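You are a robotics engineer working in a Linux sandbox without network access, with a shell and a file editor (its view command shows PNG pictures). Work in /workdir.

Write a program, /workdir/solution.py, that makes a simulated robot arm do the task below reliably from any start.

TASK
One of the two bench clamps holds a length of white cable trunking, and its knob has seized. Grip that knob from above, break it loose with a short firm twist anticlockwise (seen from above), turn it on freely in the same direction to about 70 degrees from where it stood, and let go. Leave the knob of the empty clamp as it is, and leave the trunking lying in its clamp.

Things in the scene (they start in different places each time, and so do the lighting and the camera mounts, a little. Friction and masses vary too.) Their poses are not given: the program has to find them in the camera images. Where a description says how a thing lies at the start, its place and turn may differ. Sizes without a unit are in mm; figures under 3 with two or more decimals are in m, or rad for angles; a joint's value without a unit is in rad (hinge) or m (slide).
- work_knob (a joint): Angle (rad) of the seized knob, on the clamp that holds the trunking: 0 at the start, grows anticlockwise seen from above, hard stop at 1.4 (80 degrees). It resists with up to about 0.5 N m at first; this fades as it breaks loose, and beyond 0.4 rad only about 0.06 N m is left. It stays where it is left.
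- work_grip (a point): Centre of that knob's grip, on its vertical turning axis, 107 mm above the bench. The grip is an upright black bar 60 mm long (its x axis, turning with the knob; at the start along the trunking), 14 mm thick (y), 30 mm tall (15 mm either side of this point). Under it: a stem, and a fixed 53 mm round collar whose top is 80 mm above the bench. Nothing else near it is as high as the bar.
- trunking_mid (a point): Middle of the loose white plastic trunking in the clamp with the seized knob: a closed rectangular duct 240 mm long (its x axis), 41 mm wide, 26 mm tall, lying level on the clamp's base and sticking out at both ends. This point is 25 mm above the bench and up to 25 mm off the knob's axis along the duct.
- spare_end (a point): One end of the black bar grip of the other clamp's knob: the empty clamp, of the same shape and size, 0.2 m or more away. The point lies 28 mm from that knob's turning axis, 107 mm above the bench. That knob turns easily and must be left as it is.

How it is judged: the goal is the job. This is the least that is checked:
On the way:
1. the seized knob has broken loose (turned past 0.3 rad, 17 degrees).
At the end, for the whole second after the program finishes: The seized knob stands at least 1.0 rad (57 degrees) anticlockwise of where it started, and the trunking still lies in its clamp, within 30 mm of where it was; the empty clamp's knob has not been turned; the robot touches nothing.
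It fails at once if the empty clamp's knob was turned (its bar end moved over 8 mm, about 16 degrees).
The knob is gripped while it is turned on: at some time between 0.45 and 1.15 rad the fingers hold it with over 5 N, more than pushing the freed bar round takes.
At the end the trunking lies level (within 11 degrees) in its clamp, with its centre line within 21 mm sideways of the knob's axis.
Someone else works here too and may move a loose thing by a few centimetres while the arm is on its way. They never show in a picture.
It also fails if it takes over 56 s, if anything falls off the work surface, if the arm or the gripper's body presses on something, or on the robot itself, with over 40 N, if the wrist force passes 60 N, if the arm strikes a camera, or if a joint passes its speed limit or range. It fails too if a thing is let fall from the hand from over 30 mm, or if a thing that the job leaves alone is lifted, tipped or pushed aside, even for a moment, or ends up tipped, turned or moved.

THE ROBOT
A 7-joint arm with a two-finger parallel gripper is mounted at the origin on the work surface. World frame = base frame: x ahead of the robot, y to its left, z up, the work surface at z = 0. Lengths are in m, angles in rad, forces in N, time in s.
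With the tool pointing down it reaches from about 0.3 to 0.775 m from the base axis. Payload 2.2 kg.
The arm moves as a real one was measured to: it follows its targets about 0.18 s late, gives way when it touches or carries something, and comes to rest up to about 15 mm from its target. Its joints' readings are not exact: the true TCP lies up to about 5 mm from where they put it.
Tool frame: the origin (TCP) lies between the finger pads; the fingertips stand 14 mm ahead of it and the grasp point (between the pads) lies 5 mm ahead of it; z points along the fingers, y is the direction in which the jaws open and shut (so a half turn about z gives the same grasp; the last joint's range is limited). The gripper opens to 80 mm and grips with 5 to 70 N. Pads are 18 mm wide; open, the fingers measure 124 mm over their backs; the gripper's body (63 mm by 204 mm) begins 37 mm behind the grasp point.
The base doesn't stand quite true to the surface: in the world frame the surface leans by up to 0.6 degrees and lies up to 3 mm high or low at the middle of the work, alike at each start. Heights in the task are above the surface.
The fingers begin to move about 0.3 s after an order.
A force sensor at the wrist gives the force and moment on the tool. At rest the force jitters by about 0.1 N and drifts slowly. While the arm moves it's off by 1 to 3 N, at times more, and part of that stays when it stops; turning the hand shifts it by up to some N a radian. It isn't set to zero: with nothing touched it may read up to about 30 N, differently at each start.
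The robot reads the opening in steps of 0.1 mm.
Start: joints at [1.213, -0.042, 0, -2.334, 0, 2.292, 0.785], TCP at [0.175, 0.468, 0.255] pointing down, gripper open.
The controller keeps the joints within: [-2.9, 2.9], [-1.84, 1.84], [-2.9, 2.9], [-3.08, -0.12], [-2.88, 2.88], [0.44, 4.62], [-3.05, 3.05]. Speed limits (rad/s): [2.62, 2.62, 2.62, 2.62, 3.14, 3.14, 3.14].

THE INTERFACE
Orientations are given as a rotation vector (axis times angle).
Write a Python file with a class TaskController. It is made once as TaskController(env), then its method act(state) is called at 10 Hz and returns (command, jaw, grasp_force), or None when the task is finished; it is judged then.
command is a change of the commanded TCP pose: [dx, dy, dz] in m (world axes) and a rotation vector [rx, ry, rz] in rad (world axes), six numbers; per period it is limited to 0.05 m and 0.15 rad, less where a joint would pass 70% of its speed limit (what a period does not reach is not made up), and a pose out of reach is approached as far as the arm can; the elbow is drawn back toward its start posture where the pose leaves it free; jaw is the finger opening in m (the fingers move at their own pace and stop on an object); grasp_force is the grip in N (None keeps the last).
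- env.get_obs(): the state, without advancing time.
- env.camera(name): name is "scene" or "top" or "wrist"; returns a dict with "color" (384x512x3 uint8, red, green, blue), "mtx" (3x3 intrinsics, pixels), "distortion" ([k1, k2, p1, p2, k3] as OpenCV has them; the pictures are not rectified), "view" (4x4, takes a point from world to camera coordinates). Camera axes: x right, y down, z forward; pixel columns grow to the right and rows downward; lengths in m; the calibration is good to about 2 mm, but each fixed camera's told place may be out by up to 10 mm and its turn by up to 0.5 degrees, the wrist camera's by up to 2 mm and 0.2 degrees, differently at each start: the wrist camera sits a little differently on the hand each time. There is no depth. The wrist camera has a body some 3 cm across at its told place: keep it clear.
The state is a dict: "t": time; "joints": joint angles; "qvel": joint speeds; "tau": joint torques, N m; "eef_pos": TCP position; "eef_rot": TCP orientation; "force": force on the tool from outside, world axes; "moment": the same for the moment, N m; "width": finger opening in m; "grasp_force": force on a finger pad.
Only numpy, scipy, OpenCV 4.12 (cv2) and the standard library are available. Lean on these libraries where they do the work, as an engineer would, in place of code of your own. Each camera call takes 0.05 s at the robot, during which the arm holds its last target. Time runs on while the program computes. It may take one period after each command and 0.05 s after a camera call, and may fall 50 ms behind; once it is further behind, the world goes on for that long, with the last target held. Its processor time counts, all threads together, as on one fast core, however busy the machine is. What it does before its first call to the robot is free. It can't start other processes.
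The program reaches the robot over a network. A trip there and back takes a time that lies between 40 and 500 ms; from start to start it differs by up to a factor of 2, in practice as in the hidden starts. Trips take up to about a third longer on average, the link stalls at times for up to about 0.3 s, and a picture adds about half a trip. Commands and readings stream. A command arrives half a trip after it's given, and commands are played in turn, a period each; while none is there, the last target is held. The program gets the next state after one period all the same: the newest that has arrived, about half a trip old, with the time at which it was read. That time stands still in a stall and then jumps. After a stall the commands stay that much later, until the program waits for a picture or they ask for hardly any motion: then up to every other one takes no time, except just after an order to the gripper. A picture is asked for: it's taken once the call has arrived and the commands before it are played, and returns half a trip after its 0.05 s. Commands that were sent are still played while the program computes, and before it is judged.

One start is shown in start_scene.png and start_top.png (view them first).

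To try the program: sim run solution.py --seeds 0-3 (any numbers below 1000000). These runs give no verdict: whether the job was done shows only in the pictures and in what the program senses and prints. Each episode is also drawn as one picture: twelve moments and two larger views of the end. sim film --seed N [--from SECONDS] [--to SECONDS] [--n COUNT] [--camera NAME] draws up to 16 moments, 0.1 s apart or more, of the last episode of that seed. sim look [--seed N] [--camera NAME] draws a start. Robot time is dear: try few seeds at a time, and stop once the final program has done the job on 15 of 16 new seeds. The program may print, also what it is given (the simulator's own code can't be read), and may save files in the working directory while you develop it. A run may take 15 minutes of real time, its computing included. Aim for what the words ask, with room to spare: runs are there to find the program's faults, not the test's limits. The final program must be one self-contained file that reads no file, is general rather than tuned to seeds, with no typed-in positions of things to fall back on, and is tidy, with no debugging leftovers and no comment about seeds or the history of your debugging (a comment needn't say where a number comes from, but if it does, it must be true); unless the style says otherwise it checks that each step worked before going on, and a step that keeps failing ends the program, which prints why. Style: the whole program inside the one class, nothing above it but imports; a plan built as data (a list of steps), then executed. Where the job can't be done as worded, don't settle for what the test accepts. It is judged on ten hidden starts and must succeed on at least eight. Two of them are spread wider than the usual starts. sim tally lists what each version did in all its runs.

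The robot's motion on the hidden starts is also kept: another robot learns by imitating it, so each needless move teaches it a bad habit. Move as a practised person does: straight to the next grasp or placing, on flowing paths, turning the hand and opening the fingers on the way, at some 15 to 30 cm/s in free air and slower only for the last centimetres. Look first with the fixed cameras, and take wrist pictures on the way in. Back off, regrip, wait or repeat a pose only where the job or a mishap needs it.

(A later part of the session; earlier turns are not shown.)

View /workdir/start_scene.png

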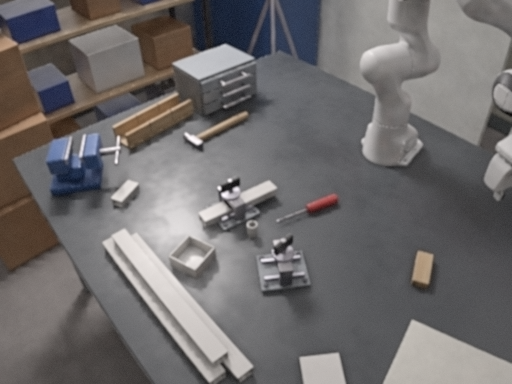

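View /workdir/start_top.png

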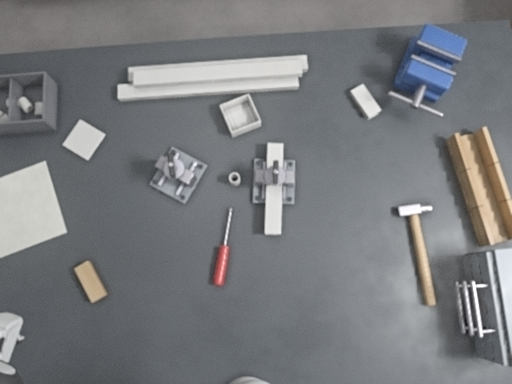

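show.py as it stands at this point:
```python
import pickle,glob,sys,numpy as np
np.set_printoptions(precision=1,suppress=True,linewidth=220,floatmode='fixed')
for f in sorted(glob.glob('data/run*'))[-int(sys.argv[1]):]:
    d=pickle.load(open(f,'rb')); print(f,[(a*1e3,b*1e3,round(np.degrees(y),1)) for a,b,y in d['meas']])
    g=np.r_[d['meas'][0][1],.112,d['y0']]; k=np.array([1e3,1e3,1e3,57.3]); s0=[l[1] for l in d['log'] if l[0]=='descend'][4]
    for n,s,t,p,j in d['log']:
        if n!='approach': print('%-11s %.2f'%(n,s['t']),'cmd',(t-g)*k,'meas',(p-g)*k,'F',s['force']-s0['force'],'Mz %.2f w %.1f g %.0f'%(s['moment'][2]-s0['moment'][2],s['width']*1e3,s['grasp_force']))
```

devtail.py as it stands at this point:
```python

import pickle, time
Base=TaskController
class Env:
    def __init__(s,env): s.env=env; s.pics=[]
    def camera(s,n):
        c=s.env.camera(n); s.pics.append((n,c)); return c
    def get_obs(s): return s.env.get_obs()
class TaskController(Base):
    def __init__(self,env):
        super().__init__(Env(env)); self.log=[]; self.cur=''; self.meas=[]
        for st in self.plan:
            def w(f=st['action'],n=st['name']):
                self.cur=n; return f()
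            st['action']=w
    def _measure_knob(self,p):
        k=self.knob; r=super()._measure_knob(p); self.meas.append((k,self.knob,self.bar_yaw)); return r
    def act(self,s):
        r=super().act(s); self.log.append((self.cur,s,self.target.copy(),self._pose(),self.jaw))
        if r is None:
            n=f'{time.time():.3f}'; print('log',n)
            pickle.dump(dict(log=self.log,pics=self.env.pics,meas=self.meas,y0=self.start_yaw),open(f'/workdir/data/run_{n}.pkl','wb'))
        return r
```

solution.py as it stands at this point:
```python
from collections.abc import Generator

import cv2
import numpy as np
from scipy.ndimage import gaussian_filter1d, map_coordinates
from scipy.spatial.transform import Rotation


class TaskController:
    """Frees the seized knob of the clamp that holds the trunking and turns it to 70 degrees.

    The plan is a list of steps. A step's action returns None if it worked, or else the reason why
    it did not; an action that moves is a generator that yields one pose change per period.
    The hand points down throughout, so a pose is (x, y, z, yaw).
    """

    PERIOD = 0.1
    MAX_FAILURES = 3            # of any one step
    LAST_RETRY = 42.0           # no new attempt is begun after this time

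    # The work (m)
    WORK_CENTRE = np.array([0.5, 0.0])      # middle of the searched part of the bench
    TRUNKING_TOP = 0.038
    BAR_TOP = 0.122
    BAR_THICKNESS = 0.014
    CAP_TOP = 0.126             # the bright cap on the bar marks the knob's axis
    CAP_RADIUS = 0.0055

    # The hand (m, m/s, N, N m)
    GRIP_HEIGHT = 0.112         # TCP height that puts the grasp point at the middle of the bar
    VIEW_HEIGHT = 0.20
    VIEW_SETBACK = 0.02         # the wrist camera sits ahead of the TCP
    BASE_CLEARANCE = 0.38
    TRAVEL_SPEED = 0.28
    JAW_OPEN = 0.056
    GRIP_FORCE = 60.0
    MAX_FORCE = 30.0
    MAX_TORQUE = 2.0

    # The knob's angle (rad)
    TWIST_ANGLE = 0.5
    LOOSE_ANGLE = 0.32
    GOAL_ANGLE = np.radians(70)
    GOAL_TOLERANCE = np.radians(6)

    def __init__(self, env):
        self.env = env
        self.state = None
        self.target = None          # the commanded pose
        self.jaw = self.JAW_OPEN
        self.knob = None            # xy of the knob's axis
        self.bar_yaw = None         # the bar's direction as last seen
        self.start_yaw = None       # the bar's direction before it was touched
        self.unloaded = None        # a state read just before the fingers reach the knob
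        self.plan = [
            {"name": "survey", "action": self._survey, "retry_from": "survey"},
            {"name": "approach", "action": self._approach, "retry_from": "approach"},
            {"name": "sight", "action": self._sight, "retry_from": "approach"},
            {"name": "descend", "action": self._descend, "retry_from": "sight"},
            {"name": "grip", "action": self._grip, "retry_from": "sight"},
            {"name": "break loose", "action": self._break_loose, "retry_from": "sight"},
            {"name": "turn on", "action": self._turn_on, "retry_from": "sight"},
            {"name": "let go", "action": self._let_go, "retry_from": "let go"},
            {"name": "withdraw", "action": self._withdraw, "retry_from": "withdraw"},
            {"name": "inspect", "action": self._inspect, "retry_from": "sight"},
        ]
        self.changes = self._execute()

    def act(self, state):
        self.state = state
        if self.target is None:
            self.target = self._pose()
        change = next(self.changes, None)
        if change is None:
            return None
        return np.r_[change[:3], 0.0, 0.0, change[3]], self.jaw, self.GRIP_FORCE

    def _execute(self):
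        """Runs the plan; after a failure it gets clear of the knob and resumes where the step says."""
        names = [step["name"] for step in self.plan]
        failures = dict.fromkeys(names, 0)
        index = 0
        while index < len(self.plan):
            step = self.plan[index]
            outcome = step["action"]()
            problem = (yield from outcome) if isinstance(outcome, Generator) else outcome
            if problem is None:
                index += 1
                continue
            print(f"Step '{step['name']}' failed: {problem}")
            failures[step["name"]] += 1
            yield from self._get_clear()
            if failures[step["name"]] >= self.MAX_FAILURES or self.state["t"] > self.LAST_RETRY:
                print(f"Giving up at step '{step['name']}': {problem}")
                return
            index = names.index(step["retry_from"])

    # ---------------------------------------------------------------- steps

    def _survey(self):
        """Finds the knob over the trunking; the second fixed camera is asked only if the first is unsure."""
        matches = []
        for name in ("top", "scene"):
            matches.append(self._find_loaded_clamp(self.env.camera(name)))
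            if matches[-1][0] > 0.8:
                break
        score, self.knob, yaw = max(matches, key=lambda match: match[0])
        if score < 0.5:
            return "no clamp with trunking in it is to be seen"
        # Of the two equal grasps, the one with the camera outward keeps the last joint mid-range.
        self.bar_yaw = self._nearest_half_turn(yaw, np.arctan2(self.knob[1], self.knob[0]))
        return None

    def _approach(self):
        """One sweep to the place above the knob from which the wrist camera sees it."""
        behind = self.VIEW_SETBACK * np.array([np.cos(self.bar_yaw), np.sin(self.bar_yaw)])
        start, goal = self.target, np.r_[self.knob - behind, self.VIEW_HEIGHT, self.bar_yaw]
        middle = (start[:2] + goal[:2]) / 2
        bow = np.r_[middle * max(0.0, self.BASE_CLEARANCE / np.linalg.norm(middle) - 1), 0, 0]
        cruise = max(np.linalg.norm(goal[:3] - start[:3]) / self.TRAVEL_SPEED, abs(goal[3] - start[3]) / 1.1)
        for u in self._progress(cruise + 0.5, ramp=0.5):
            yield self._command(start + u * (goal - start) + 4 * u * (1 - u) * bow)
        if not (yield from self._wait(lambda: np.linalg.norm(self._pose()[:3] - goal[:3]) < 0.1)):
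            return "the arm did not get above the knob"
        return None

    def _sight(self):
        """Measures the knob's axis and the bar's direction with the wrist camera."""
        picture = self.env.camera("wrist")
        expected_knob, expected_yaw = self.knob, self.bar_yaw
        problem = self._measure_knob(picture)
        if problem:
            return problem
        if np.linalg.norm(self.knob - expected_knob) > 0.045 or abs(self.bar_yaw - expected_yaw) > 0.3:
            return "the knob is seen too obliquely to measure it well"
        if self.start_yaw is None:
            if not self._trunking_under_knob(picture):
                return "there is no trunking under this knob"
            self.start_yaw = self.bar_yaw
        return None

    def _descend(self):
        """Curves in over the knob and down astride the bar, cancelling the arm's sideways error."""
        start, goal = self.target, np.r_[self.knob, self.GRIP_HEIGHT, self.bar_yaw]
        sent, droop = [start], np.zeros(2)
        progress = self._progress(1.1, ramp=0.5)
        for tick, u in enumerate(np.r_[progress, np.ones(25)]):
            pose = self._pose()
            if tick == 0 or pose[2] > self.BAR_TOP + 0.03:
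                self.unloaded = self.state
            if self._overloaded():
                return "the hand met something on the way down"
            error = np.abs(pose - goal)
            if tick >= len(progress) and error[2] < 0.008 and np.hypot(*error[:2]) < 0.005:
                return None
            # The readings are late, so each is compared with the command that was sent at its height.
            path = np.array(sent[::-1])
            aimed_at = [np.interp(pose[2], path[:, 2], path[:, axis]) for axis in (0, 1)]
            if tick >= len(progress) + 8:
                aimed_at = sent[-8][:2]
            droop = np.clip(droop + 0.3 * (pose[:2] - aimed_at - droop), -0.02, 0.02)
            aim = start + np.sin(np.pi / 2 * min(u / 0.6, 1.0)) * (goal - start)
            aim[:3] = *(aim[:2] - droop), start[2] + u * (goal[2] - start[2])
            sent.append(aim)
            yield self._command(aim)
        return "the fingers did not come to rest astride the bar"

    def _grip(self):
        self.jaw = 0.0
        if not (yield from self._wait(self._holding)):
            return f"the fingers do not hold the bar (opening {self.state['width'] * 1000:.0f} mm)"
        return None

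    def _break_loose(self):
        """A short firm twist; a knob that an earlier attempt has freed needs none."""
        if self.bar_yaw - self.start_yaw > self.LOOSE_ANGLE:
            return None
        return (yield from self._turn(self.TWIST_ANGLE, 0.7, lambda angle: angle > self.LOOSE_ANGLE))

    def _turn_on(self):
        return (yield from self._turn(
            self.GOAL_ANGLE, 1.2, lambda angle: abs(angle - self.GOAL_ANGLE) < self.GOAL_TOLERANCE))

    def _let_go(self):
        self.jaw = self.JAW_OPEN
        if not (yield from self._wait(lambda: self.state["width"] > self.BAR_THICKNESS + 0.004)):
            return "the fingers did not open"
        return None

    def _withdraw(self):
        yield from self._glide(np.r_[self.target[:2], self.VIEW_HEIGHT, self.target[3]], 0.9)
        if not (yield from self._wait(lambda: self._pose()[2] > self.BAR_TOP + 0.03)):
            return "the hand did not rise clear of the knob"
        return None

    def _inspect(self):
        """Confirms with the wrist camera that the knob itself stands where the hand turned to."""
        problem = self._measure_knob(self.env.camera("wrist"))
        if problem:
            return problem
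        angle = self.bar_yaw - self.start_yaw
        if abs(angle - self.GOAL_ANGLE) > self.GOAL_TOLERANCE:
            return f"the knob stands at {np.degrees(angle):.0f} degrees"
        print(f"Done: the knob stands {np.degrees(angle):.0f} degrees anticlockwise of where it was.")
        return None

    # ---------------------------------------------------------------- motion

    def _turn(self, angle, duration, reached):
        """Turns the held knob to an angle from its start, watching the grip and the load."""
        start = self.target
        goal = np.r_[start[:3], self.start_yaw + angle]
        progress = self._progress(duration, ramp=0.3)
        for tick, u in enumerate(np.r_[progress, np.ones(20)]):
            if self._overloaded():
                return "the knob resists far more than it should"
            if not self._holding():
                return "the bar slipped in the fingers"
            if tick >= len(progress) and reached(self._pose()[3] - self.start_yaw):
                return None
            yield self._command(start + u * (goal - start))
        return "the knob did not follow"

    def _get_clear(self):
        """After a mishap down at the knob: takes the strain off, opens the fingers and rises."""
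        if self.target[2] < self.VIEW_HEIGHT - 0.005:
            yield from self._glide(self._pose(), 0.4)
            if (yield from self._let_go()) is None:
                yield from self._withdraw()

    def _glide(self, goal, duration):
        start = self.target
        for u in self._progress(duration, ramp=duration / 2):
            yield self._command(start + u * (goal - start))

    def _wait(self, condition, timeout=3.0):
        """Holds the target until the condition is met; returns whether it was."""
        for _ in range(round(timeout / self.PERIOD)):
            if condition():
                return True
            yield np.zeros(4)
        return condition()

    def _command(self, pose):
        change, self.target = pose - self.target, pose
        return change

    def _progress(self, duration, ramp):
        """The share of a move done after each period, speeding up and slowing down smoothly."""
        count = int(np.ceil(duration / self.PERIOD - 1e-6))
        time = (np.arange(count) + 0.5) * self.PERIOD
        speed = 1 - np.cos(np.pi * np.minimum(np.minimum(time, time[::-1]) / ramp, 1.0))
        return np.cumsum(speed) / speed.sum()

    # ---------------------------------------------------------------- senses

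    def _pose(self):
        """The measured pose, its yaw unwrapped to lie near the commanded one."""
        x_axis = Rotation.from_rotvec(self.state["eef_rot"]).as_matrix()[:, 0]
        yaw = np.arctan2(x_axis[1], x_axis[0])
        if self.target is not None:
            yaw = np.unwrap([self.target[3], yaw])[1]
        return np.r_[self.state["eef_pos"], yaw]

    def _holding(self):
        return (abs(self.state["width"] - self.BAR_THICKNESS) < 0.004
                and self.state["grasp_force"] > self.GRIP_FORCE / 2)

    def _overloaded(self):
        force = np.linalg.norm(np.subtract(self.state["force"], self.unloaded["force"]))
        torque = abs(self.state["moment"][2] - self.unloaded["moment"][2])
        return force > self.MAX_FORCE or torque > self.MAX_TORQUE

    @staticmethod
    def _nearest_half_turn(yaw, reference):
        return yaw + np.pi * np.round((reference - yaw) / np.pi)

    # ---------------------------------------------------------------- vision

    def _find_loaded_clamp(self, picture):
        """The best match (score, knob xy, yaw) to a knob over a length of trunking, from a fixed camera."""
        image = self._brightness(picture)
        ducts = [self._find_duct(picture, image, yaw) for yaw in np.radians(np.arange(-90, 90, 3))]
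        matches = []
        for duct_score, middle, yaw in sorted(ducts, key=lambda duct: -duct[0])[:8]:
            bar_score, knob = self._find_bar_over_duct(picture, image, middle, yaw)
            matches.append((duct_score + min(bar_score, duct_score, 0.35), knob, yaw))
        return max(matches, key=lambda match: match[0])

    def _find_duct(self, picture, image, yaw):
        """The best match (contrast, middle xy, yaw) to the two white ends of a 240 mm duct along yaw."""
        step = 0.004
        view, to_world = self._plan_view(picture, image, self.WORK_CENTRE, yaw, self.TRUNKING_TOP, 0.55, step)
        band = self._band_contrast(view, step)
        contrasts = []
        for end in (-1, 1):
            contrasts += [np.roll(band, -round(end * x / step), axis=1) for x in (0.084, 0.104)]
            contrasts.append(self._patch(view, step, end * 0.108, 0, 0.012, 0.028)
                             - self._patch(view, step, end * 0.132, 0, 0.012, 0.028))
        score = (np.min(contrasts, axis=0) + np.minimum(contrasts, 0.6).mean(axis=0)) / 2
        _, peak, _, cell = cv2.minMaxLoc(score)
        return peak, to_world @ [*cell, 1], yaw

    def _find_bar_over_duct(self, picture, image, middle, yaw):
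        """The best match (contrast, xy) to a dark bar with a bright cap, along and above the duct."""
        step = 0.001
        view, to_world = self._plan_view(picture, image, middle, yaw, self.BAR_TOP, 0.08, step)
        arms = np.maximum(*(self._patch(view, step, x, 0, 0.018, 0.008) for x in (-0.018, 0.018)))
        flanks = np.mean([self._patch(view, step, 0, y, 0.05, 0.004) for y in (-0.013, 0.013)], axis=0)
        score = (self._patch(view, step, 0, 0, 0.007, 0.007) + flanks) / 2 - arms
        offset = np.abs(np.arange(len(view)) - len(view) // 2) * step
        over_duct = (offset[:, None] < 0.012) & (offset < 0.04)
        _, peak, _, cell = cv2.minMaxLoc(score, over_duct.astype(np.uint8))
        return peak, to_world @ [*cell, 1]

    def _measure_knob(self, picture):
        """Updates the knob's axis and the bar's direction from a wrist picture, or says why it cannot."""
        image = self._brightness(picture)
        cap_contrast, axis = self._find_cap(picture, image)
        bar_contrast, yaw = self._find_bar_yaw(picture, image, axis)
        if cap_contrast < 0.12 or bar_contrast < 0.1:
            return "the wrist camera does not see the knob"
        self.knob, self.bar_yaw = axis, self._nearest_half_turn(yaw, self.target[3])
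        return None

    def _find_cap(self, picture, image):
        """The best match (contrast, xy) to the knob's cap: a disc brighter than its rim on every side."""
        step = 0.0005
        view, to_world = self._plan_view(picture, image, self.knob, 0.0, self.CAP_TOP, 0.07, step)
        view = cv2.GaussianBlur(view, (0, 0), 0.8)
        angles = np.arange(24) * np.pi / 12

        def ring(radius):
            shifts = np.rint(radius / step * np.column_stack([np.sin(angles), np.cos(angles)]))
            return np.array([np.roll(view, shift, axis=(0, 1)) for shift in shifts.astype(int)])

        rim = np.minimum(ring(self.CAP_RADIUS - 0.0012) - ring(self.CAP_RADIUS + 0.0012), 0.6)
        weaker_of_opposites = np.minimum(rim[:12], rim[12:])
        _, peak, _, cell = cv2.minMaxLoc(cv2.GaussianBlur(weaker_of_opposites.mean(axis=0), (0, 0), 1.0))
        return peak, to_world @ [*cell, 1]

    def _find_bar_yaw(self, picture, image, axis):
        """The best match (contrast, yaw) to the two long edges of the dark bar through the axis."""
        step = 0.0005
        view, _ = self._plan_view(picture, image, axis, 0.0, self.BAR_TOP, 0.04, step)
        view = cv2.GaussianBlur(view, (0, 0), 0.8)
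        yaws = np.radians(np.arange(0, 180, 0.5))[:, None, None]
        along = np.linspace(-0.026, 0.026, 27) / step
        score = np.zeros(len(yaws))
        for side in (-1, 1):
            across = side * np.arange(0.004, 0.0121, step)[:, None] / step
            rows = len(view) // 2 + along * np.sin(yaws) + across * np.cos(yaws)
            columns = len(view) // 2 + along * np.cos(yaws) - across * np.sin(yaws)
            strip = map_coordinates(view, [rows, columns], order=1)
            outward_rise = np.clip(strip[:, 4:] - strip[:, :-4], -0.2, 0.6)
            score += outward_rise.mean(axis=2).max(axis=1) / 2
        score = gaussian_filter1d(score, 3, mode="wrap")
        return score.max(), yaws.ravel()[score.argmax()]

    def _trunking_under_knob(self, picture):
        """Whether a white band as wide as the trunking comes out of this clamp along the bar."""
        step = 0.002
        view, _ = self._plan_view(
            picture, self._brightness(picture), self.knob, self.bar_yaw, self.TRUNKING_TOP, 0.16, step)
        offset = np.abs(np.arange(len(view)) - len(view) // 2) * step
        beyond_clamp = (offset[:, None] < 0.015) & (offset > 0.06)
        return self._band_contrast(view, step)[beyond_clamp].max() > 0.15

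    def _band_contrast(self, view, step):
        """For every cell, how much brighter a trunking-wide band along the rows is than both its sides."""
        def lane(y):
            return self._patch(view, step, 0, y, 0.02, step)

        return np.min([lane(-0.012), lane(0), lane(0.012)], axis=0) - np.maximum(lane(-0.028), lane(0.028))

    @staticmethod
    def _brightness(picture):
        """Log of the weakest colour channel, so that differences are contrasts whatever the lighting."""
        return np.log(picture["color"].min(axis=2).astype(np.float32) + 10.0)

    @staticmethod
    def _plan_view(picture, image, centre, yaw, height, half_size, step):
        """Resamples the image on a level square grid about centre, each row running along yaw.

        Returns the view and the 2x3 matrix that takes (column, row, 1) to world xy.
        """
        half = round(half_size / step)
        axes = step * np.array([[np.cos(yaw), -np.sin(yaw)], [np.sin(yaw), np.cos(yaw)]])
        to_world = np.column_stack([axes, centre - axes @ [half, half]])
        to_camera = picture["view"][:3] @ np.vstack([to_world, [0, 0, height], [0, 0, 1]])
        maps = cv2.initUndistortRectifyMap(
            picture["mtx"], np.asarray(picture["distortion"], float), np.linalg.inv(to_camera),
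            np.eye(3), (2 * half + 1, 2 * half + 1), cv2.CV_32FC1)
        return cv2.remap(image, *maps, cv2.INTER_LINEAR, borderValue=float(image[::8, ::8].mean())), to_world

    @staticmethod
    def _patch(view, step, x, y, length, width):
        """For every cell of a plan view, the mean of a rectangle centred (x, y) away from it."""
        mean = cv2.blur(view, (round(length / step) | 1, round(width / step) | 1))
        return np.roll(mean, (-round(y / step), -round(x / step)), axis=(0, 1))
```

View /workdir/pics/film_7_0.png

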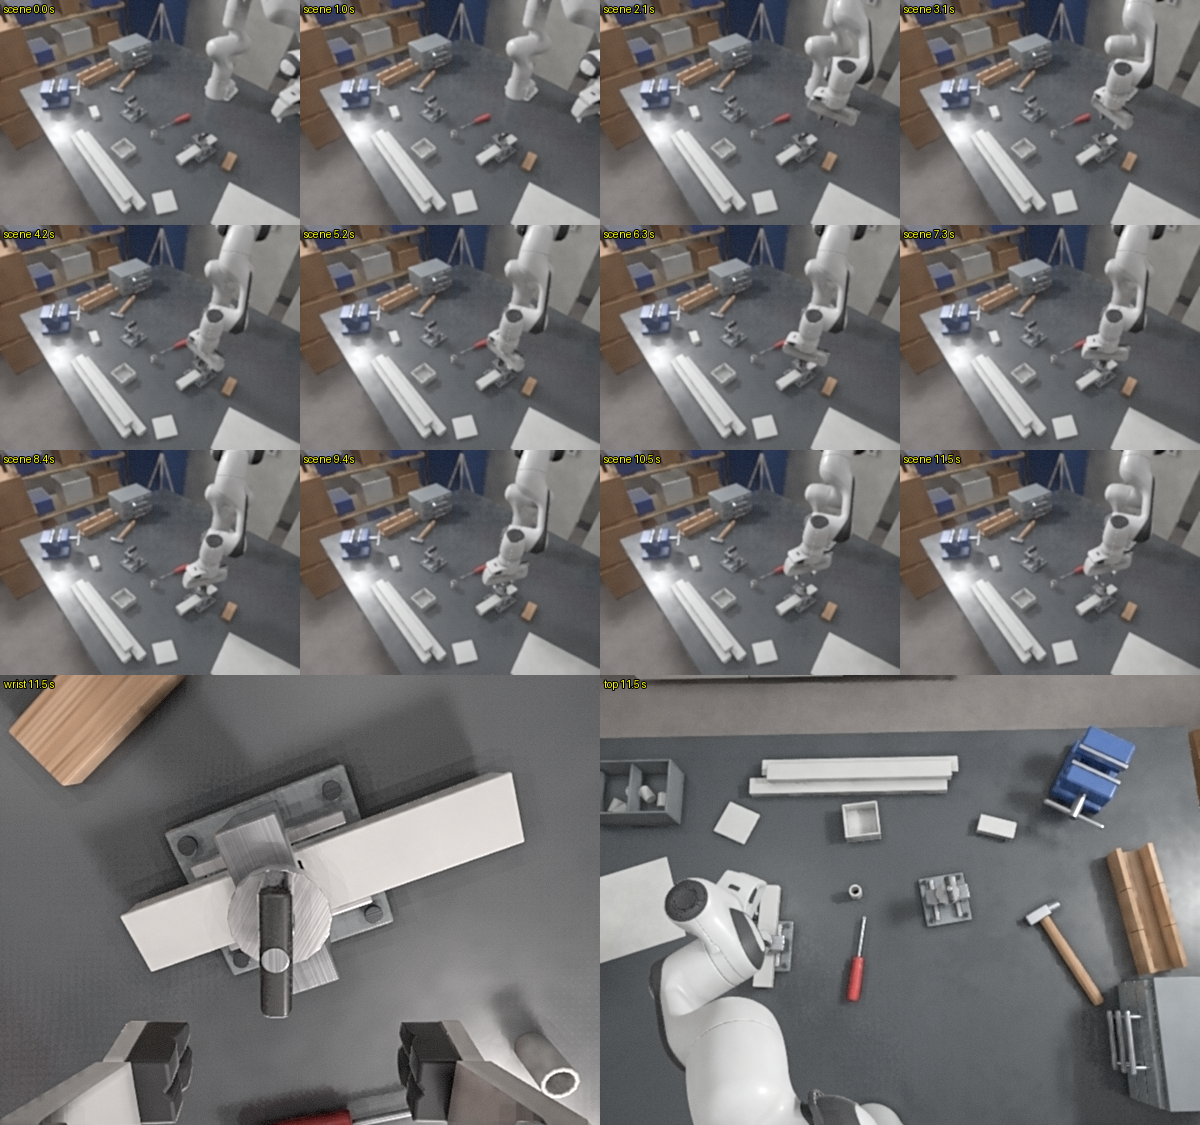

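```bash
cd /workdir; python3 - <<'E'
s=open('solution.py').read()
def sub(a,b,new):
    global s
    i=s.index(a); j=s.index(b,i); s=s[:i]+new+s[j:]
def rep(a,b):
    global s
    assert s.count(a)==1,a
    s=s.replace(a,b)
rep("    VIEW_SETBACK = 0.02         # the wrist camera sits ahead of the TCP\n","    VIEW_SETBACKS = (0.02, 0.045, 0.0)      # TCP behind the knob: the usual view, then other tries\n")
sub("    # The knob's angle","    def __init__",'''    # The knob's angle (rad, rad/s, rad/s^2)
    LOOSE_ANGLE = 0.32
    TWIST_ANGLE = 0.42
    UNPROVEN_ANGLE = 0.75       # the most that is commanded before the knob is felt to follow
    GOAL_ANGLE = np.radians(70)
    GOAL_TOLERANCE = np.radians(6)
    TWIST_RATE = 1.1
    EASE_RATE = 0.45
    TURN_RATE = 0.8
    TURN_ACCELERATION = 4.0

''')
sub("        self.plan = [","        self.changes",'''        self.turn_rate = 0.0
        self.setbacks = cycle(self.VIEW_SETBACKS)
        self.plan = [
            dict(name="survey", action=self._survey, retry_from="survey"),
            dict(name="approach", action=self._approach, retry_from="approach"),
            dict(name="sight", action=self._sight, retry_from="approach"),
            dict(name="descend", action=self._descend, retry_from="sight", skip_if=self._seen_at_goal),
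            dict(name="grip", action=self._grip, retry_from="sight", skip_if=self._seen_at_goal),
            dict(name="break loose", action=self._break_loose, retry_from="sight", skip_if=self._seen_loose),
            dict(name="turn on", action=self._turn_on, retry_from="sight", skip_if=self._seen_at_goal),
            dict(name="let go", action=self._let_go, retry_from="let go", skip_if=self._seen_at_goal),
            dict(name="withdraw", action=self._withdraw, retry_from="withdraw", skip_if=self._seen_at_goal),
            dict(name="inspect", action=self._inspect, retry_from="sight"),
        ]
''')
rep("from collections.abc import Generator\n","from collections.abc import Generator\nfrom itertools import cycle\n")
rep('''            outcome = step["action"]()
''','''            skip = "skip_if" in step and step["skip_if"]()
            outcome = None if skip else step["action"]()
''')
rep("behind = self.VIEW_SETBACK *","behind = next(self.setbacks) *")
sub("    def _descend","    def _grip",'''    def _descend(self):
        """Curves in over the knob and down astride the bar, cancelling the arm's sideways error."""
        start, goal = self.target, np.r_[self.knob, self.GRIP_HEIGHT, self.bar_yaw]
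        sent, drift = [start], np.zeros(2)
        progress = self._progress(1.1, ramp=0.5)
        for tick, u in enumerate(np.r_[progress, np.ones(25)], start=1):
            aim = start + np.sin(np.pi / 2 * min(u / 0.6, 1.0)) * (goal - start)
            aim[:2] -= drift
            aim[2] = start[2] + u * (goal[2] - start[2])
            sent.append(aim)
            yield self._command(aim)

            pose = self._pose()
            if tick == 1 or pose[2] > self.BAR_TOP + 0.04:
                self.unloaded = self.state
            if self._overloaded():
                return "the hand met something on the way down"
            astride = pose[2] < self.BAR_TOP + 0.008 and np.linalg.norm(pose[:2] - goal[:2]) < 0.006
            if tick >= len(progress) and astride:
                return None
            # Readings are late: on the way down each is compared with the command sent at its height.
            if tick < len(progress) + 8:
                path = np.array(sent[:len(progress) + 1][::-1])
                aimed_at = [np.interp(pose[2], path[:, 2], path[:, axis]) for axis in (0, 1)]
            else:
                aimed_at = sent[-8][:2]
            drift = np.clip(drift + 0.3 * (pose[:2] - aimed_at - drift), -0.02, 0.02)
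        return "the fingers did not come down astride the bar"

''')
sub("    def _grip","    def _let_go",'''    def _grip(self):
        self.jaw, self.turn_rate = 0.0, 0.0
        if not (yield from self._wait(self._holding)):
            return f"the fingers do not hold the bar (opening {self.state['width'] * 1000:.0f} mm)"
        if abs(self._pose()[2] - self.GRIP_HEIGHT) > 0.012:
            return "the bar is not held at its middle height"
        return None

    def _break_loose(self):
        """A short firm twist, easing off until the readings show that the knob has come along."""
        def rate():
            return self.TWIST_RATE if self.target[3] - self.start_yaw < self.TWIST_ANGLE else self.EASE_RATE

        return self._turn(self.UNPROVEN_ANGLE, rate, until=lambda: self._hand_angle() > self.LOOSE_ANGLE)

    def _turn_on(self):
        def arrived():
            return (abs(self.target[3] - self.start_yaw - self.GOAL_ANGLE) < 1e-3
                    and abs(self._hand_angle() - self.GOAL_ANGLE) < self.GOAL_TOLERANCE)

        return self._turn(self.GOAL_ANGLE, lambda: self.TURN_RATE, until=arrived)

''')
rep("np.r_[self.target[:2], self.VIEW_HEIGHT, self.target[3]], 0.9)","np.r_[self.knob, self.VIEW_HEIGHT, self.target[3]], 0.8)")
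rep('''lambda: self.state["width"] > self.BAR_THICKNESS + 0.004''','''lambda: self.state["width"] > self.BAR_THICKNESS + 0.002
                                      and self.state["grasp_force"] < 2.0''')
rep('''        if not (yield from self._wait(lambda: self.state["width"] > self.BAR_THICKNESS + 0.002
                                      and self.state["grasp_force"] < 2.0)):''','''        if not (yield from self._wait(self._released)):''')
rep('''    def _overloaded(self):''','''    def _released(self):
        return self.state["width"] > self.BAR_THICKNESS + 0.002 and self.state["grasp_force"] < 5.0

    def _hand_angle(self):
        """The knob's angle from its start, as long as the hand holds it."""
        return self._pose()[3] - self.start_yaw

    def _seen_loose(self):
        return self.bar_yaw - self.start_yaw > self.LOOSE_ANGLE

    def _seen_at_goal(self):
        return abs(self.bar_yaw - self.start_yaw - self.GOAL_ANGLE) < self.GOAL_TOLERANCE

    def _overloaded(self):''')
rep('''        if abs(angle - self.GOAL_ANGLE) > self.GOAL_TOLERANCE:
''','''        if not self._seen_at_goal():
''')
sub("    def _turn(self","    def _get_clear",'''    def _turn(self, angle, rate, until):
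        """Turns the held knob toward an angle from its start, watching the grip and the load."""
        speed_step = self.TURN_ACCELERATION * self.PERIOD
        for _ in range(40):
            if self._overloaded():
                return "the knob resists far more than it should"
            if not self._holding():
                return "the bar slipped in the fingers"
            if until():
                return None
            left = self.start_yaw + angle - self.target[3]
            wanted = np.sign(left) * min(rate(), np.sqrt(self.TURN_ACCELERATION * abs(left) / 2))
            self.turn_rate += np.clip(wanted - self.turn_rate, -speed_step, speed_step)
            change = np.clip(self.turn_rate * self.PERIOD, -abs(left), abs(left))
            yield self._command(self.target + [0, 0, 0, change])
        return "the knob did not follow"

''')
rep("bar_contrast < 0.1:","bar_contrast < 0.15:")
open('solution.py','w').write(s)
t=open('devtail.py').read()
t=t.replace("    def act(self,s):","""    def _find_cap(self,*a):
        r=super()._find_cap(*a); print('cap %.2f'%r[0],end=' '); return r
    def _find_bar_yaw(self,*a):
        r=super()._find_bar_yaw(*a); print('bar %.2f'%r[0]); return r
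    def _find_loaded_clamp(self,*a):
        r=super()._find_loaded_clamp(*a); print('clamp %.2f'%r[0],r[1].round(3),round(np.degrees(r[2]))); return r
    def act(self,s):""")
open('devtail.py','w').write(t)
E
cat solution.py devtail.py > dev.py; sim run dev.py --seeds 32; sim run dev.py --seeds 18;  python3 show.py 2
```

```text
seed 32: ran (13.32 s, 0.13 s of it while the program computed)
  peaks (forces smoothed over 0.04 s; joint_speed as a share of its limit): {'wrist_N': 13.52, 'joint_speed': 0.28}
  printed:
    clamp 0.99 [ 0.642 -0.174] 12
    cap 0.25 bar 0.41
    cap 0.44 bar 0.59
    Done: the knob stands 68 degrees anticlockwise of where it was.
    log 1799222804.944
seed 32 drawn, picture: /workdir/pics/film_8_32.png
1 run
seed 18: ran (13.76 s, 0.17 s of it while the program computed)
  peaks (forces smoothed over 0.04 s; joint_speed as a share of its limit): {'wrist_N': 7.45, 'joint_speed': 0.28}
  printed:
    clamp 1.01 [ 0.458 -0.301] -57
    cap 0.46 bar 0.52
    cap 0.40 bar 0.54
    Done: the knob stands 69 degrees anticlockwise of where it was.
    log 1799222817.640
seed 18 drawn, picture: /workdir/pics/film_9_18.png
1 run
data/run_1799222804.944.pkl [(array([ 642.3, -174.2]), array([ 647.3, -192.7]), np.float64(11.0)), (array([ 647.3, -192.7]), array([ 646.8, -193.2]), np.float64(79.5))]
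descend     3.88 cmd [-24.3  14.2  87.6   1.0] meas [-82.8  81.6  96.3   6.1] F [1.2 0.1 0.2] Mz 0.02 w 56.0 g 0
descend     4.55 cmd [-20.3  12.5  84.6   0.9] meas [-30.3  15.5  84.5   0.9] F [-0.4  0.6  0.0] Mz 0.02 w 56.0 g 0
descend     4.62 cmd [-12.9   8.5  77.3   0.7] meas [-29.7  16.2  84.9   1.0] F [-0.2  0.2 -0.1] Mz 0.00 w 56.0 g 0
descend     4.74 cmd [-4.1  3.4 65.6  0.4] meas [-29.3  16.7  85.2   1.0] F [-0.1  0.1 -0.1] Mz 0.00 w 56.0 g 0
descend     4.85 cmd [ 3.4 -1.0 51.3  0.1] meas [-29.3  16.7  85.2   1.0] F [0.0 0.0 0.0] Mz 0.00 w 56.0 g 0
descend     4.93 cmd [ 6.8 -3.1 36.7  0.0] meas [-29.2  17.0  85.1   1.0] F [ 0.1 -0.0  0.1] Mz 0.01 w 56.0 g 0
descend     5.05 cmd [ 7.2 -3.6 22.4  0.0] meas [-28.6  17.4  84.6   1.0] F [0.2 0.2 0.0] Mz 0.00 w 56.0 g 0
descend     5.13 cmd [ 7.3 -4.0 10.7  0.0] meas [-26.9  16.9  83.9   1.0] F [-0.1  0.5  0.7] Mz -0.00 w 56.0 g 0
descend     5.25 cmd [ 7.0 -4.0  3.4  0.0] meas [-21.7  13.8  79.6   0.9] F [-0.4  1.1  1.0] Mz 0.02 w 56.0 g 0
descend     5.35 cmd [ 7.2 -3.9  0.4  0.0] meas [-15.8   9.4  70.9   0.8] F [-0.6  0.2  0.1] Mz 0.01 w 56.0 g 0
descend     5.45 cmd [ 8.2 -4.0  0.0  0.0] meas [-10.3   5.0  57.5   0.6] F [0.7 0.4 0.1] Mz 0.00 w 56.0 g 0
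descend     5.52 cmd [ 9.3 -4.1  0.0  0.0] meas [-7.5  2.7 46.8  0.6] F [-0.2  0.4  0.2] Mz 0.01 w 56.0 g 0
descend     5.64 cmd [ 9.8 -4.0  0.0  0.0] meas [-4.0  0.3 25.9  0.6] F [0.9 0.0 0.3] Mz 0.01 w 56.0 g 0
grip        5.76 cmd [ 9.8 -4.0  0.0  0.0] meas [-2.7 -0.0  9.3  0.6] F [ 0.3 -0.2 -0.1] Mz 0.00 w 56.0 g 0
grip        5.85 cmd [ 9.8 -4.0  0.0  0.0] meas [-2.2  0.3  0.7  0.6] F [ 0.2  0.5 -0.3] Mz 0.01 w 56.0 g 0
grip        5.94 cmd [ 9.8 -4.0  0.0  0.0] meas [-1.5  0.8 -3.5  0.6] F [ 0.1 -0.1 -0.9] Mz 0.01 w 56.0 g 0
grip        6.04 cmd [ 9.8 -4.0  0.0  0.0] meas [-0.2  1.1 -3.8  0.7] F [ 0.2  0.6 -0.3] Mz 0.02 w 56.0 g 0
grip        6.15 cmd [ 9.8 -4.0  0.0  0.0] meas [ 1.7  0.8 -2.4  0.8] F [ 0.5 -0.0  0.7] Mz -0.00 w 56.0 g 0
grip        6.25 cmd [ 9.8 -4.0  0.0  0.0] meas [ 2.9  0.5 -1.5  0.8] F [0.5 0.1 0.2] Mz 0.01 w 56.0 g 0
grip        6.34 cmd [ 9.8 -4.0  0.0  0.0] meas [ 3.3  0.4 -1.4  0.8] F [0.5 0.1 0.1] Mz 0.01 w 56.0 g 0
grip        6.45 cmd [ 9.8 -4.0  0.0  0.0] meas [ 3.3  0.4 -1.7  0.8] F [0.0 0.5 0.2] Mz -0.00 w 53.3 g 0
grip        6.54 cmd [ 9.8 -4.0  0.0  0.0] meas [ 3.3  0.4 -1.9  0.8] F [-0.0  0.4  0.5] Mz 0.02 w 45.2 g 0
grip        6.64 cmd [ 9.8 -4.0  0.0  0.0] meas [ 3.4  0.4 -2.1  0.8] F [0.0 0.5 0.5] Mz 0.01 w 35.3 g 0
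grip        6.72 cmd [ 9.8 -4.0  0.0  0.0] meas [ 3.4  0.4 -2.3  0.8] F [0.1 0.6 0.3] Mz 0.00 w 27.8 g 0
grip        6.72 cmd [ 9.8 -4.0  0.0  0.0] meas [ 3.4  0.4 -2.3  0.8] F [0.1 0.6 0.3] Mz 0.00 w 27.8 g 0
break loose 6.95 cmd [ 9.8 -4.0  0.0  2.3] meas [ 3.5  0.9 -2.5  0.9] F [-4.6  2.2  5.1] Mz 0.00 w 13.9 g 60
break loose 7.02 cmd [ 9.8 -4.0  0.0  6.9] meas [ 3.5  0.9 -2.5  0.9] F [-4.1  2.0  3.6] Mz 0.01 w 13.9 g 60
break loose 7.14 cmd [ 9.8 -4.0  0.0 13.2] meas [ 3.5  0.9 -2.5  0.9] F [-3.1  1.8  3.4] Mz 0.00 w 13.9 g 60
break loose 7.26 cmd [ 9.8 -4.0  0.0 19.0] meas [ 3.5  0.9 -2.5  0.9] F [-3.2  1.6  3.2] Mz 0.01 w 13.9 g 60
break loose 7.34 cmd [ 9.8 -4.0  0.0 24.3] meas [ 3.5  0.9 -2.5  0.9] F [-3.3  1.7  3.5] Mz -0.00 w 13.9 g 60
break loose 7.42 cmd [ 9.8 -4.0  0.0 27.2] meas [ 3.5  0.9 -2.5  0.9] F [-3.2  2.0  3.5] Mz -0.01 w 13.9 g 60
break loose 7.54 cmd [ 9.8 -4.0  0.0 29.8] meas [ 3.5  1.0 -2.6  1.1] F [-3.5  1.4  3.3] Mz -0.09 w 13.9 g 60
break loose 7.64 cmd [ 9.8 -4.0  0.0 32.4] meas [ 3.5  1.1 -2.6  2.0] F [-3.2  0.6  3.2] Mz -0.37 w 13.9 g 60
break loose 7.76 cmd [ 9.8 -4.0  0.0 34.9] meas [ 3.5  1.3 -2.6  5.6] F [-3.7  1.9  4.2] Mz -0.52 w 13.9 g 60
break loose 7.83 cmd [ 9.8 -4.0  0.0 37.5] meas [ 3.5  1.5 -2.6  9.3] F [-6.0  2.6  5.2] Mz -0.41 w 13.9 g 60
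break loose 7.93 cmd [ 9.8 -4.0  0.0 40.0] meas [ 3.4  1.8 -2.6 14.8] F [-6.8  3.0  5.1] Mz -0.31 w 13.9 g 60
turn on     8.04 cmd [ 9.8 -4.0  0.0 44.6] meas [ 3.3  2.0 -2.6 20.3] F [-7.3  2.7  5.0] Mz -0.21 w 13.9 g 60
turn on     8.14 cmd [ 9.8 -4.0  0.0 49.2] meas [ 3.1  2.2 -2.6 24.1] F [-7.9  2.8  4.7] Mz -0.14 w 13.9 g 60
turn on     8.26 cmd [ 9.8 -4.0  0.0 53.8] meas [ 3.0  2.4 -2.6 27.7] F [-8.1  2.6  4.7] Mz -0.13 w 13.9 g 60
turn on     8.35 cmd [ 9.8 -4.0  0.0 58.1] meas [ 2.9  2.6 -2.6 30.3] F [-8.6  2.4  5.4] Mz -0.14 w 13.9 g 60
turn on     8.44 cmd [ 9.8 -4.0  0.0 61.8] meas [ 2.8  2.7 -2.6 32.7] F [-8.3  3.2  4.8] Mz -0.14 w 13.9 g 60
turn on     8.55 cmd [ 9.8 -4.0  0.0 64.9] meas [ 2.7  2.8 -2.6 35.5] F [-8.5  2.6  5.1] Mz -0.14 w 13.9 g 60
turn on     8.65 cmd [ 9.8 -4.0  0.0 67.3] meas [ 2.6  2.9 -2.6 38.6] F [-8.4  2.2  5.0] Mz -0.18 w 13.9 g 60
turn on     8.74 cmd [ 9.8 -4.0  0.0 69.0] meas [ 2.4  3.1 -2.6 42.3] F [-9.0  2.7  5.0] Mz -0.18 w 14.0 g 60
turn on     8.83 cmd [ 9.8 -4.0  0.0 70.0] meas [ 2.3  3.2 -2.6 46.2] F [-8.4  2.1  5.1] Mz -0.20 w 14.0 g 60
turn on     8.89 cmd [ 9.8 -4.0  0.0 70.0] meas [ 2.1  3.3 -2.6 48.8] F [-8.2  2.3  5.0] Mz -0.19 w 14.0 g 60
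turn on     9.05 cmd [ 9.8 -4.0  0.0 70.0] meas [ 1.7  3.5 -2.6 55.6] F [-9.3  2.9  5.3] Mz -0.20 w 14.0 g 60
turn on     9.15 cmd [ 9.8 -4.0  0.0 70.0] meas [ 1.5  3.5 -2.6 59.3] F [-8.7  3.0  4.7] Mz -0.20 w 14.0 g 60
turn on     9.24 cmd [ 9.8 -4.0  0.0 70.0] meas [ 1.4  3.6 -2.6 62.2] F [-9.5  3.3  5.6] Mz -0.20 w 14.0 g 60
let go      9.35 cmd [ 9.8 -4.0  0.0 70.0] meas [ 1.2  3.6 -2.6 65.0] F [-9.6  2.7  5.3] Mz -0.20 w 14.0 g 60
let go      9.42 cmd [ 9.8 -4.0  0.0 70.0] meas [ 1.1  3.7 -2.6 66.3] F [-9.9  2.9  5.1] Mz -0.20 w 14.0 g 60
let go      9.54 cmd [ 9.8 -4.0  0.0 70.0] meas [ 1.0  3.7 -2.6 67.8] F [-9.4  2.9  4.8] Mz -0.19 w 14.0 g 60
let go      9.65 cmd [ 9.8 -4.0  0.0 70.0] meas [ 1.0  3.7 -2.6 68.3] F [-9.8  2.8  5.1] Mz -0.17 w 14.0 g 60
let go      9.76 cmd [ 9.8 -4.0  0.0 70.0] meas [ 1.0  3.7 -2.6 68.5] F [-9.7  2.8  5.2] Mz -0.20 w 14.0 g 60
let go      9.84 cmd [ 9.8 -4.0  0.0 70.0] meas [ 1.0  3.7 -2.6 68.6] F [-9.7  3.0  5.3] Mz -0.18 w 14.0 g 60
let go      9.94 cmd [ 9.8 -4.0  0.0 70.0] meas [ 1.0  3.7 -2.6 68.7] F [-9.6  3.0  5.1] Mz -0.19 w 14.0 g 60
let go      10.06 cmd [ 9.8 -4.0  0.0 70.0] meas [ 1.0  3.7 -2.6 68.8] F [-9.5  3.2  5.4] Mz -0.18 w 14.0 g 60
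withdraw    10.15 cmd [ 9.7 -4.0  0.8 70.0] meas [ 1.0  3.5 -2.6 68.8] F [ 1.6 -0.6 -0.4] Mz -0.08 w 17.4 g 0
withdraw    10.25 cmd [ 9.0 -3.7  7.6 70.0] meas [ 2.1  2.0 -2.0 69.0] F [ 2.2 -0.9  0.0] Mz -0.08 w 26.4 g 0
withdraw    10.36 cmd [ 7.3 -3.0 22.8 70.0] meas [ 2.4  0.7 -1.6 69.1] F [ 2.1 -0.9  0.1] Mz -0.08 w 37.1 g 0
withdraw    10.46 cmd [ 4.9 -2.0 44.0 70.0] meas [ 2.3 -0.0 -1.6 69.1] F [ 2.1 -1.0  0.0] Mz -0.08 w 47.2 g 0
withdraw    10.56 cmd [ 2.6 -1.0 65.2 70.0] meas [ 2.3 -0.4 -1.7 69.1] F [ 2.3 -1.4  0.0] Mz -0.08 w 54.7 g 0
withdraw    10.65 cmd [ 0.9 -0.3 80.4 70.0] meas [ 2.2 -0.4 -1.7 69.2] F [ 2.3 -1.1 -0.3] Mz -0.09 w 55.9 g 0
withdraw    10.70 cmd [ 0.1 -0.0 87.2 70.0] meas [ 2.3 -0.4 -1.8 69.2] F [ 2.0 -1.0 -0.2] Mz -0.09 w 56.0 g 0
withdraw    10.82 cmd [ 0.0  0.0 88.0 70.0] meas [ 2.6 -0.3 -1.5 69.2] F [ 1.8 -1.1 -0.3] Mz -0.08 w 56.0 g 0
withdraw    10.95 cmd [ 0.0  0.0 88.0 70.0] meas [ 4.6 -0.6  1.5 69.2] F [ 2.0 -1.1 -0.8] Mz -0.10 w 56.0 g 0
withdraw    11.04 cmd [ 0.0  0.0 88.0 70.0] meas [ 6.4 -1.2  9.3 69.2] F [ 2.4 -0.5 -1.2] Mz -0.07 w 56.0 g 0
withdraw    11.14 cmd [ 0.0  0.0 88.0 70.0] meas [ 7.0 -1.4 25.6 69.2] F [ 2.7 -1.6 -0.6] Mz -0.10 w 56.0 g 0
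inspect     11.25 cmd [ 0.0  0.0 88.0 70.0] meas [ 6.6 -1.2 49.5 69.2] F [ 1.9 -1.5  0.5] Mz -0.08 w 56.0 g 0
data/run_1799222817.640.pkl [(array([ 458.4, -301.3]), array([ 457.9, -311.3]), np.float64(-57.0)), (array([ 457.9, -311.3]), array([ 457.4, -312.8]), np.float64(12.0))]
descend     4.11 cmd [-10.3  26.5  87.6   0.0] meas [-31.0 122.4  96.9  15.8] F [ 0.4  2.4 -0.2] Mz 0.07 w 56.0 g 0
descend     5.02 cmd [-7.9 23.0 84.6  0.0] meas [-15.1  30.2  85.3   1.3] F [ 0.2  0.2 -0.1] Mz -0.03 w 56.0 g 0
descend     5.08 cmd [-4.1 15.7 77.3  0.0] meas [-15.2  30.2  85.3   1.3] F [ 0.2  0.2 -0.2] Mz -0.00 w 56.0 g 0
descend     5.19 cmd [ 0.2  6.5 65.6  0.0] meas [-15.3  30.0  85.3   1.3] F [ 0.1 -0.0 -0.1] Mz 0.01 w 56.0 g 0
descend     5.30 cmd [ 3.8 -1.5 51.3  0.0] meas [-15.3  30.0  85.3   1.3] F [0.0 0.0 0.0] Mz 0.00 w 56.0 g 0
descend     5.37 cmd [ 5.5 -5.1 36.7  0.0] meas [-15.2  30.1  85.3   1.3] F [ 0.3  0.1 -0.0] Mz 0.00 w 56.0 g 0
descend     5.49 cmd [ 5.9 -5.5 22.4  0.0] meas [-14.9  30.0  85.1   1.3] F [0.0 0.5 0.0] Mz -0.00 w 56.0 g 0
descend     5.59 cmd [ 6.1 -5.5 10.7  0.0] meas [-14.5  28.3  84.6   1.1] F [0.1 0.7 0.6] Mz 0.01 w 56.0 g 0
descend     5.71 cmd [ 6.3 -5.0  3.4  0.0] meas [-13.1  23.6  81.3   0.6] F [0.6 0.4 0.5] Mz -0.02 w 56.0 g 0
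descend     5.82 cmd [ 6.8 -4.8  0.4  0.0] meas [-10.6  16.9  73.4  -0.2] F [-0.2  0.8  0.6] Mz -0.00 w 56.0 g 0
descend     5.88 cmd [ 7.3 -4.9  0.0  0.0] meas [-8.7 12.6 66.9 -0.4] F [-0.3  0.7  0.7] Mz -0.01 w 56.0 g 0
descend     6.01 cmd [ 8.0 -5.5  0.0  0.0] meas [-5.2  4.4 47.0 -0.6] F [0.8 0.7 0.5] Mz -0.01 w 56.0 g 0
descend     6.09 cmd [ 8.4 -6.0  0.0  0.0] meas [-3.9  1.9 32.9 -0.7] F [-0.4  0.5 -0.3] Mz -0.00 w 56.0 g 0
grip        6.22 cmd [ 8.4 -6.0  0.0  0.0] meas [-2.9  1.2 14.3 -0.6] F [ 0.5  1.3 -1.1] Mz -0.01 w 56.0 g 0
grip        6.32 cmd [ 8.4 -6.0  0.0  0.0] meas [-2.1  1.6  4.6 -0.6] F [ 0.2  0.6 -0.4] Mz -0.01 w 56.0 g 0
grip        6.41 cmd [ 8.4 -6.0  0.0  0.0] meas [-1.2  2.0 -0.2 -0.5] F [ 0.1  0.4 -0.3] Mz -0.01 w 56.0 g 0
grip        6.51 cmd [ 8.4 -6.0  0.0  0.0] meas [-0.2  2.2 -1.8 -0.5] F [ 0.2  0.8 -0.1] Mz -0.03 w 56.0 g 0
grip        6.61 cmd [ 8.4 -6.0  0.0  0.0] meas [ 1.0  1.7 -1.3 -0.5] F [0.4 0.7 0.2] Mz -0.01 w 56.0 g 0
grip        6.71 cmd [ 8.4 -6.0  0.0  0.0] meas [ 2.1  0.9 -0.6 -0.6] F [0.4 0.6 0.5] Mz -0.02 w 56.0 g 0
grip        6.82 cmd [ 8.4 -6.0  0.0  0.0] meas [ 2.7  0.6 -0.4 -0.7] F [0.8 0.8 0.1] Mz -0.02 w 56.0 g 0
grip        6.90 cmd [ 8.4 -6.0  0.0  0.0] meas [ 2.9  0.6 -0.6 -0.7] F [0.2 0.6 0.1] Mz -0.01 w 55.6 g 0
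grip        7.00 cmd [ 8.4 -6.0  0.0  0.0] meas [ 3.1  0.9 -0.8 -0.7] F [0.1 0.7 0.2] Mz -0.00 w 48.3 g 0
grip        7.05 cmd [ 8.4 -6.0  0.0  0.0] meas [ 3.2  1.0 -0.9 -0.7] F [0.0 0.9 0.3] Mz -0.01 w 43.5 g 0
grip        7.18 cmd [ 8.4 -6.0  0.0  0.0] meas [ 3.3  1.1 -1.2 -0.6] F [0.3 0.8 0.3] Mz -0.01 w 30.4 g 0
grip        7.30 cmd [ 8.4 -6.0  0.0  0.0] meas [ 3.2  0.8 -1.4 -0.4] F [-10.4  -3.9   6.6] Mz 0.18 w 18.7 g 8
break loose 7.42 cmd [ 8.4 -6.0  0.0  2.3] meas [ 1.4 -1.1 -1.6 -0.2] F [-4.7  0.8  3.7] Mz 0.21 w 13.8 g 60
break loose 7.51 cmd [ 8.4 -6.0  0.0  6.9] meas [ 1.4 -1.1 -1.6 -0.1] F [-3.6  1.7  4.2] Mz 0.10 w 13.8 g 60
break loose 7.61 cmd [ 8.4 -6.0  0.0 13.2] meas [ 1.4 -1.1 -1.6 -0.1] F [-3.5  1.8  4.1] Mz 0.04 w 13.8 g 60
break loose 7.71 cmd [ 8.4 -6.0  0.0 19.0] meas [ 1.3 -1.2 -1.7 -0.0] F [-3.0  2.1  4.3] Mz -0.06 w 13.8 g 60
break loose 7.82 cmd [ 8.4 -6.0  0.0 24.3] meas [ 1.3 -1.2 -1.7  0.1] F [-2.9  1.6  4.1] Mz -0.03 w 13.8 g 60
break loose 7.89 cmd [ 8.4 -6.0  0.0 27.2] meas [ 1.3 -1.2 -1.7  0.2] F [-3.0  1.6  4.0] Mz -0.06 w 13.8 g 60
break loose 8.01 cmd [ 8.4 -6.0  0.0 29.8] meas [ 1.4 -1.1 -1.7  0.9] F [-3.3  0.9  4.0] Mz -0.33 w 13.8 g 60
break loose 8.12 cmd [ 8.4 -6.0  0.0 32.4] meas [ 1.4 -1.1 -1.7  3.5] F [-3.3  1.3  4.4] Mz -0.48 w 13.8 g 60
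break loose 8.21 cmd [ 8.4 -6.0  0.0 34.9] meas [ 1.4 -1.1 -1.7  7.8] F [-3.0  1.9  3.8] Mz -0.36 w 13.8 g 60
break loose 8.27 cmd [ 8.4 -6.0  0.0 37.5] meas [ 1.5 -1.1 -1.7 11.0] F [-3.1  2.3  3.9] Mz -0.25 w 13.8 g 60
break loose 8.39 cmd [ 8.4 -6.0  0.0 40.0] meas [ 1.5 -1.1 -1.7 17.9] F [-2.8  1.6  3.2] Mz -0.07 w 13.8 g 60
turn on     8.50 cmd [ 8.4 -6.0  0.0 44.6] meas [ 1.5 -1.0 -1.7 22.6] F [-2.8  2.1  3.7] Mz 0.04 w 13.8 g 60
turn on     8.61 cmd [ 8.4 -6.0  0.0 49.2] meas [ 1.6 -1.0 -1.7 26.2] F [-3.0  2.1  3.9] Mz 0.09 w 13.8 g 60
turn on     8.69 cmd [ 8.4 -6.0  0.0 53.8] meas [ 1.6 -1.0 -1.7 28.6] F [-4.0  2.4  3.6] Mz 0.09 w 13.8 g 60
turn on     8.80 cmd [ 8.4 -6.0  0.0 58.1] meas [ 1.6 -0.9 -1.7 31.6] F [-3.1  2.4  3.3] Mz 0.11 w 13.8 g 60
turn on     8.91 cmd [ 8.4 -6.0  0.0 61.8] meas [ 1.6 -0.9 -1.7 34.4] F [-4.1  2.4  3.5] Mz 0.12 w 13.8 g 60
turn on     8.98 cmd [ 8.4 -6.0  0.0 64.9] meas [ 1.6 -0.9 -1.7 36.4] F [-3.5  2.3  3.3] Mz 0.10 w 13.8 g 60
turn on     9.09 cmd [ 8.4 -6.0  0.0 67.3] meas [ 1.6 -0.9 -1.7 40.2] F [-4.1  2.7  3.7] Mz 0.14 w 13.8 g 60
turn on     9.22 cmd [ 8.4 -6.0  0.0 69.0] meas [ 1.7 -0.8 -1.7 45.5] F [-4.4  3.0  2.7] Mz 0.16 w 13.8 g 60
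turn on     9.30 cmd [ 8.4 -6.0  0.0 70.0] meas [ 1.7 -0.8 -1.7 49.2] F [-3.8  3.3  1.8] Mz 0.18 w 13.8 g 60
turn on     9.42 cmd [ 8.4 -6.0  0.0 70.0] meas [ 1.7 -0.8 -1.6 54.2] F [-4.5  3.1 -1.5] Mz 0.20 w 13.8 g 60
turn on     9.52 cmd [ 8.4 -6.0  0.0 70.0] meas [ 1.8 -0.8 -1.6 58.1] F [-4.5  2.9 -0.9] Mz 0.21 w 13.8 g 60
turn on     9.60 cmd [ 8.4 -6.0  0.0 70.0] meas [ 1.8 -0.8 -1.6 60.9] F [-5.8  3.4 -0.3] Mz 0.24 w 13.8 g 60
turn on     9.69 cmd [ 8.4 -6.0  0.0 70.0] meas [ 1.8 -0.8 -1.6 63.6] F [-5.9  3.9 -0.9] Mz 0.24 w 13.8 g 60
let go      9.80 cmd [ 8.4 -6.0  0.0 70.0] meas [ 1.8 -0.8 -1.6 66.0] F [-6.4  4.7 -0.5] Mz 0.23 w 13.8 g 60
let go      9.88 cmd [ 8.4 -6.0  0.0 70.0] meas [ 1.8 -0.8 -1.6 67.2] F [-6.5  3.8 -0.1] Mz 0.26 w 13.8 g 60
let go      10.01 cmd [ 8.4 -6.0  0.0 70.0] meas [ 1.8 -0.7 -1.6 68.2] F [-6.2  4.0 -0.2] Mz 0.25 w 13.8 g 60
let go      10.11 cmd [ 8.4 -6.0  0.0 70.0] meas [ 1.8 -0.7 -1.6 68.4] F [-6.4  4.5 -0.3] Mz 0.24 w 13.8 g 60
let go      10.20 cmd [ 8.4 -6.0  0.0 70.0] meas [ 1.8 -0.7 -1.6 68.6] F [-6.5  4.0 -0.1] Mz 0.24 w 13.8 g 60
let go      10.29 cmd [ 8.4 -6.0  0.0 70.0] meas [ 1.8 -0.7 -1.6 68.6] F [-6.6  4.2 -0.2] Mz 0.26 w 13.8 g 60
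let go      10.41 cmd [ 8.4 -6.0  0.0 70.0] meas [ 1.8 -0.7 -1.6 68.7] F [-6.7  4.0 -0.1] Mz 0.25 w 13.8 g 60
let go      10.52 cmd [ 8.4 -6.0  0.0 70.0] meas [ 1.9 -0.3 -1.9 68.8] F [-2.2  2.6  0.1] Mz 0.37 w 15.0 g 0
withdraw    10.61 cmd [ 8.3 -5.9  0.8 70.0] meas [ 2.5 -0.2 -1.8 68.9] F [-2.1  2.1  0.1] Mz 0.29 w 22.3 g 0
withdraw    10.71 cmd [ 7.7 -5.5  7.6 70.0] meas [ 2.8 -0.4 -1.6 68.9] F [-2.1  2.3 -0.1] Mz 0.29 w 32.0 g 0
withdraw    10.80 cmd [ 6.2 -4.4 22.8 70.0] meas [ 2.9 -0.4 -1.6 69.0] F [-2.0  2.4  0.1] Mz 0.27 w 41.1 g 0
withdraw    10.88 cmd [ 4.2 -3.0 44.0 70.0] meas [ 2.9 -0.4 -1.6 69.0] F [-2.3  2.2  0.1] Mz 0.29 w 48.6 g 0
withdraw    10.95 cmd [ 2.2 -1.6 65.2 70.0] meas [ 2.9 -0.4 -1.6 69.0] F [-2.1  2.3  0.1] Mz 0.28 w 54.2 g 0
withdraw    11.10 cmd [ 0.7 -0.5 80.4 70.0] meas [ 2.9 -0.4 -1.6 69.1] F [-2.1  2.2  0.0] Mz 0.29 w 56.0 g 0
withdraw    11.21 cmd [ 0.1 -0.1 87.2 70.0] meas [ 3.1 -0.4 -1.5 69.1] F [-2.0  2.4  0.2] Mz 0.29 w 56.0 g 0
withdraw    11.32 cmd [ 0.0  0.0 88.0 70.0] meas [ 4.2 -1.1  0.0 69.1] F [-2.0  2.1 -0.3] Mz 0.31 w 56.0 g 0
withdraw    11.38 cmd [ 0.0  0.0 88.0 70.0] meas [ 5.3 -1.9  3.4 69.2] F [-2.4  1.8 -0.4] Mz 0.31 w 56.0 g 0
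withdraw    11.52 cmd [ 0.0  0.0 88.0 70.0] meas [ 5.7 -2.9 20.3 69.2] F [-1.8  1.6 -0.7] Mz 0.33 w 56.0 g 0
withdraw    11.61 cmd [ 0.0  0.0 88.0 70.0] meas [ 5.1 -3.0 39.2 69.2] F [-1.5  2.9  0.8] Mz 0.31 w 56.0 g 0
inspect     11.72 cmd [ 0.0  0.0 88.0 70.0] meas [ 4.1 -2.4 63.1 69.2] F [-1.2  2.4  0.1] Mz 0.29 w 56.0 g 0
```

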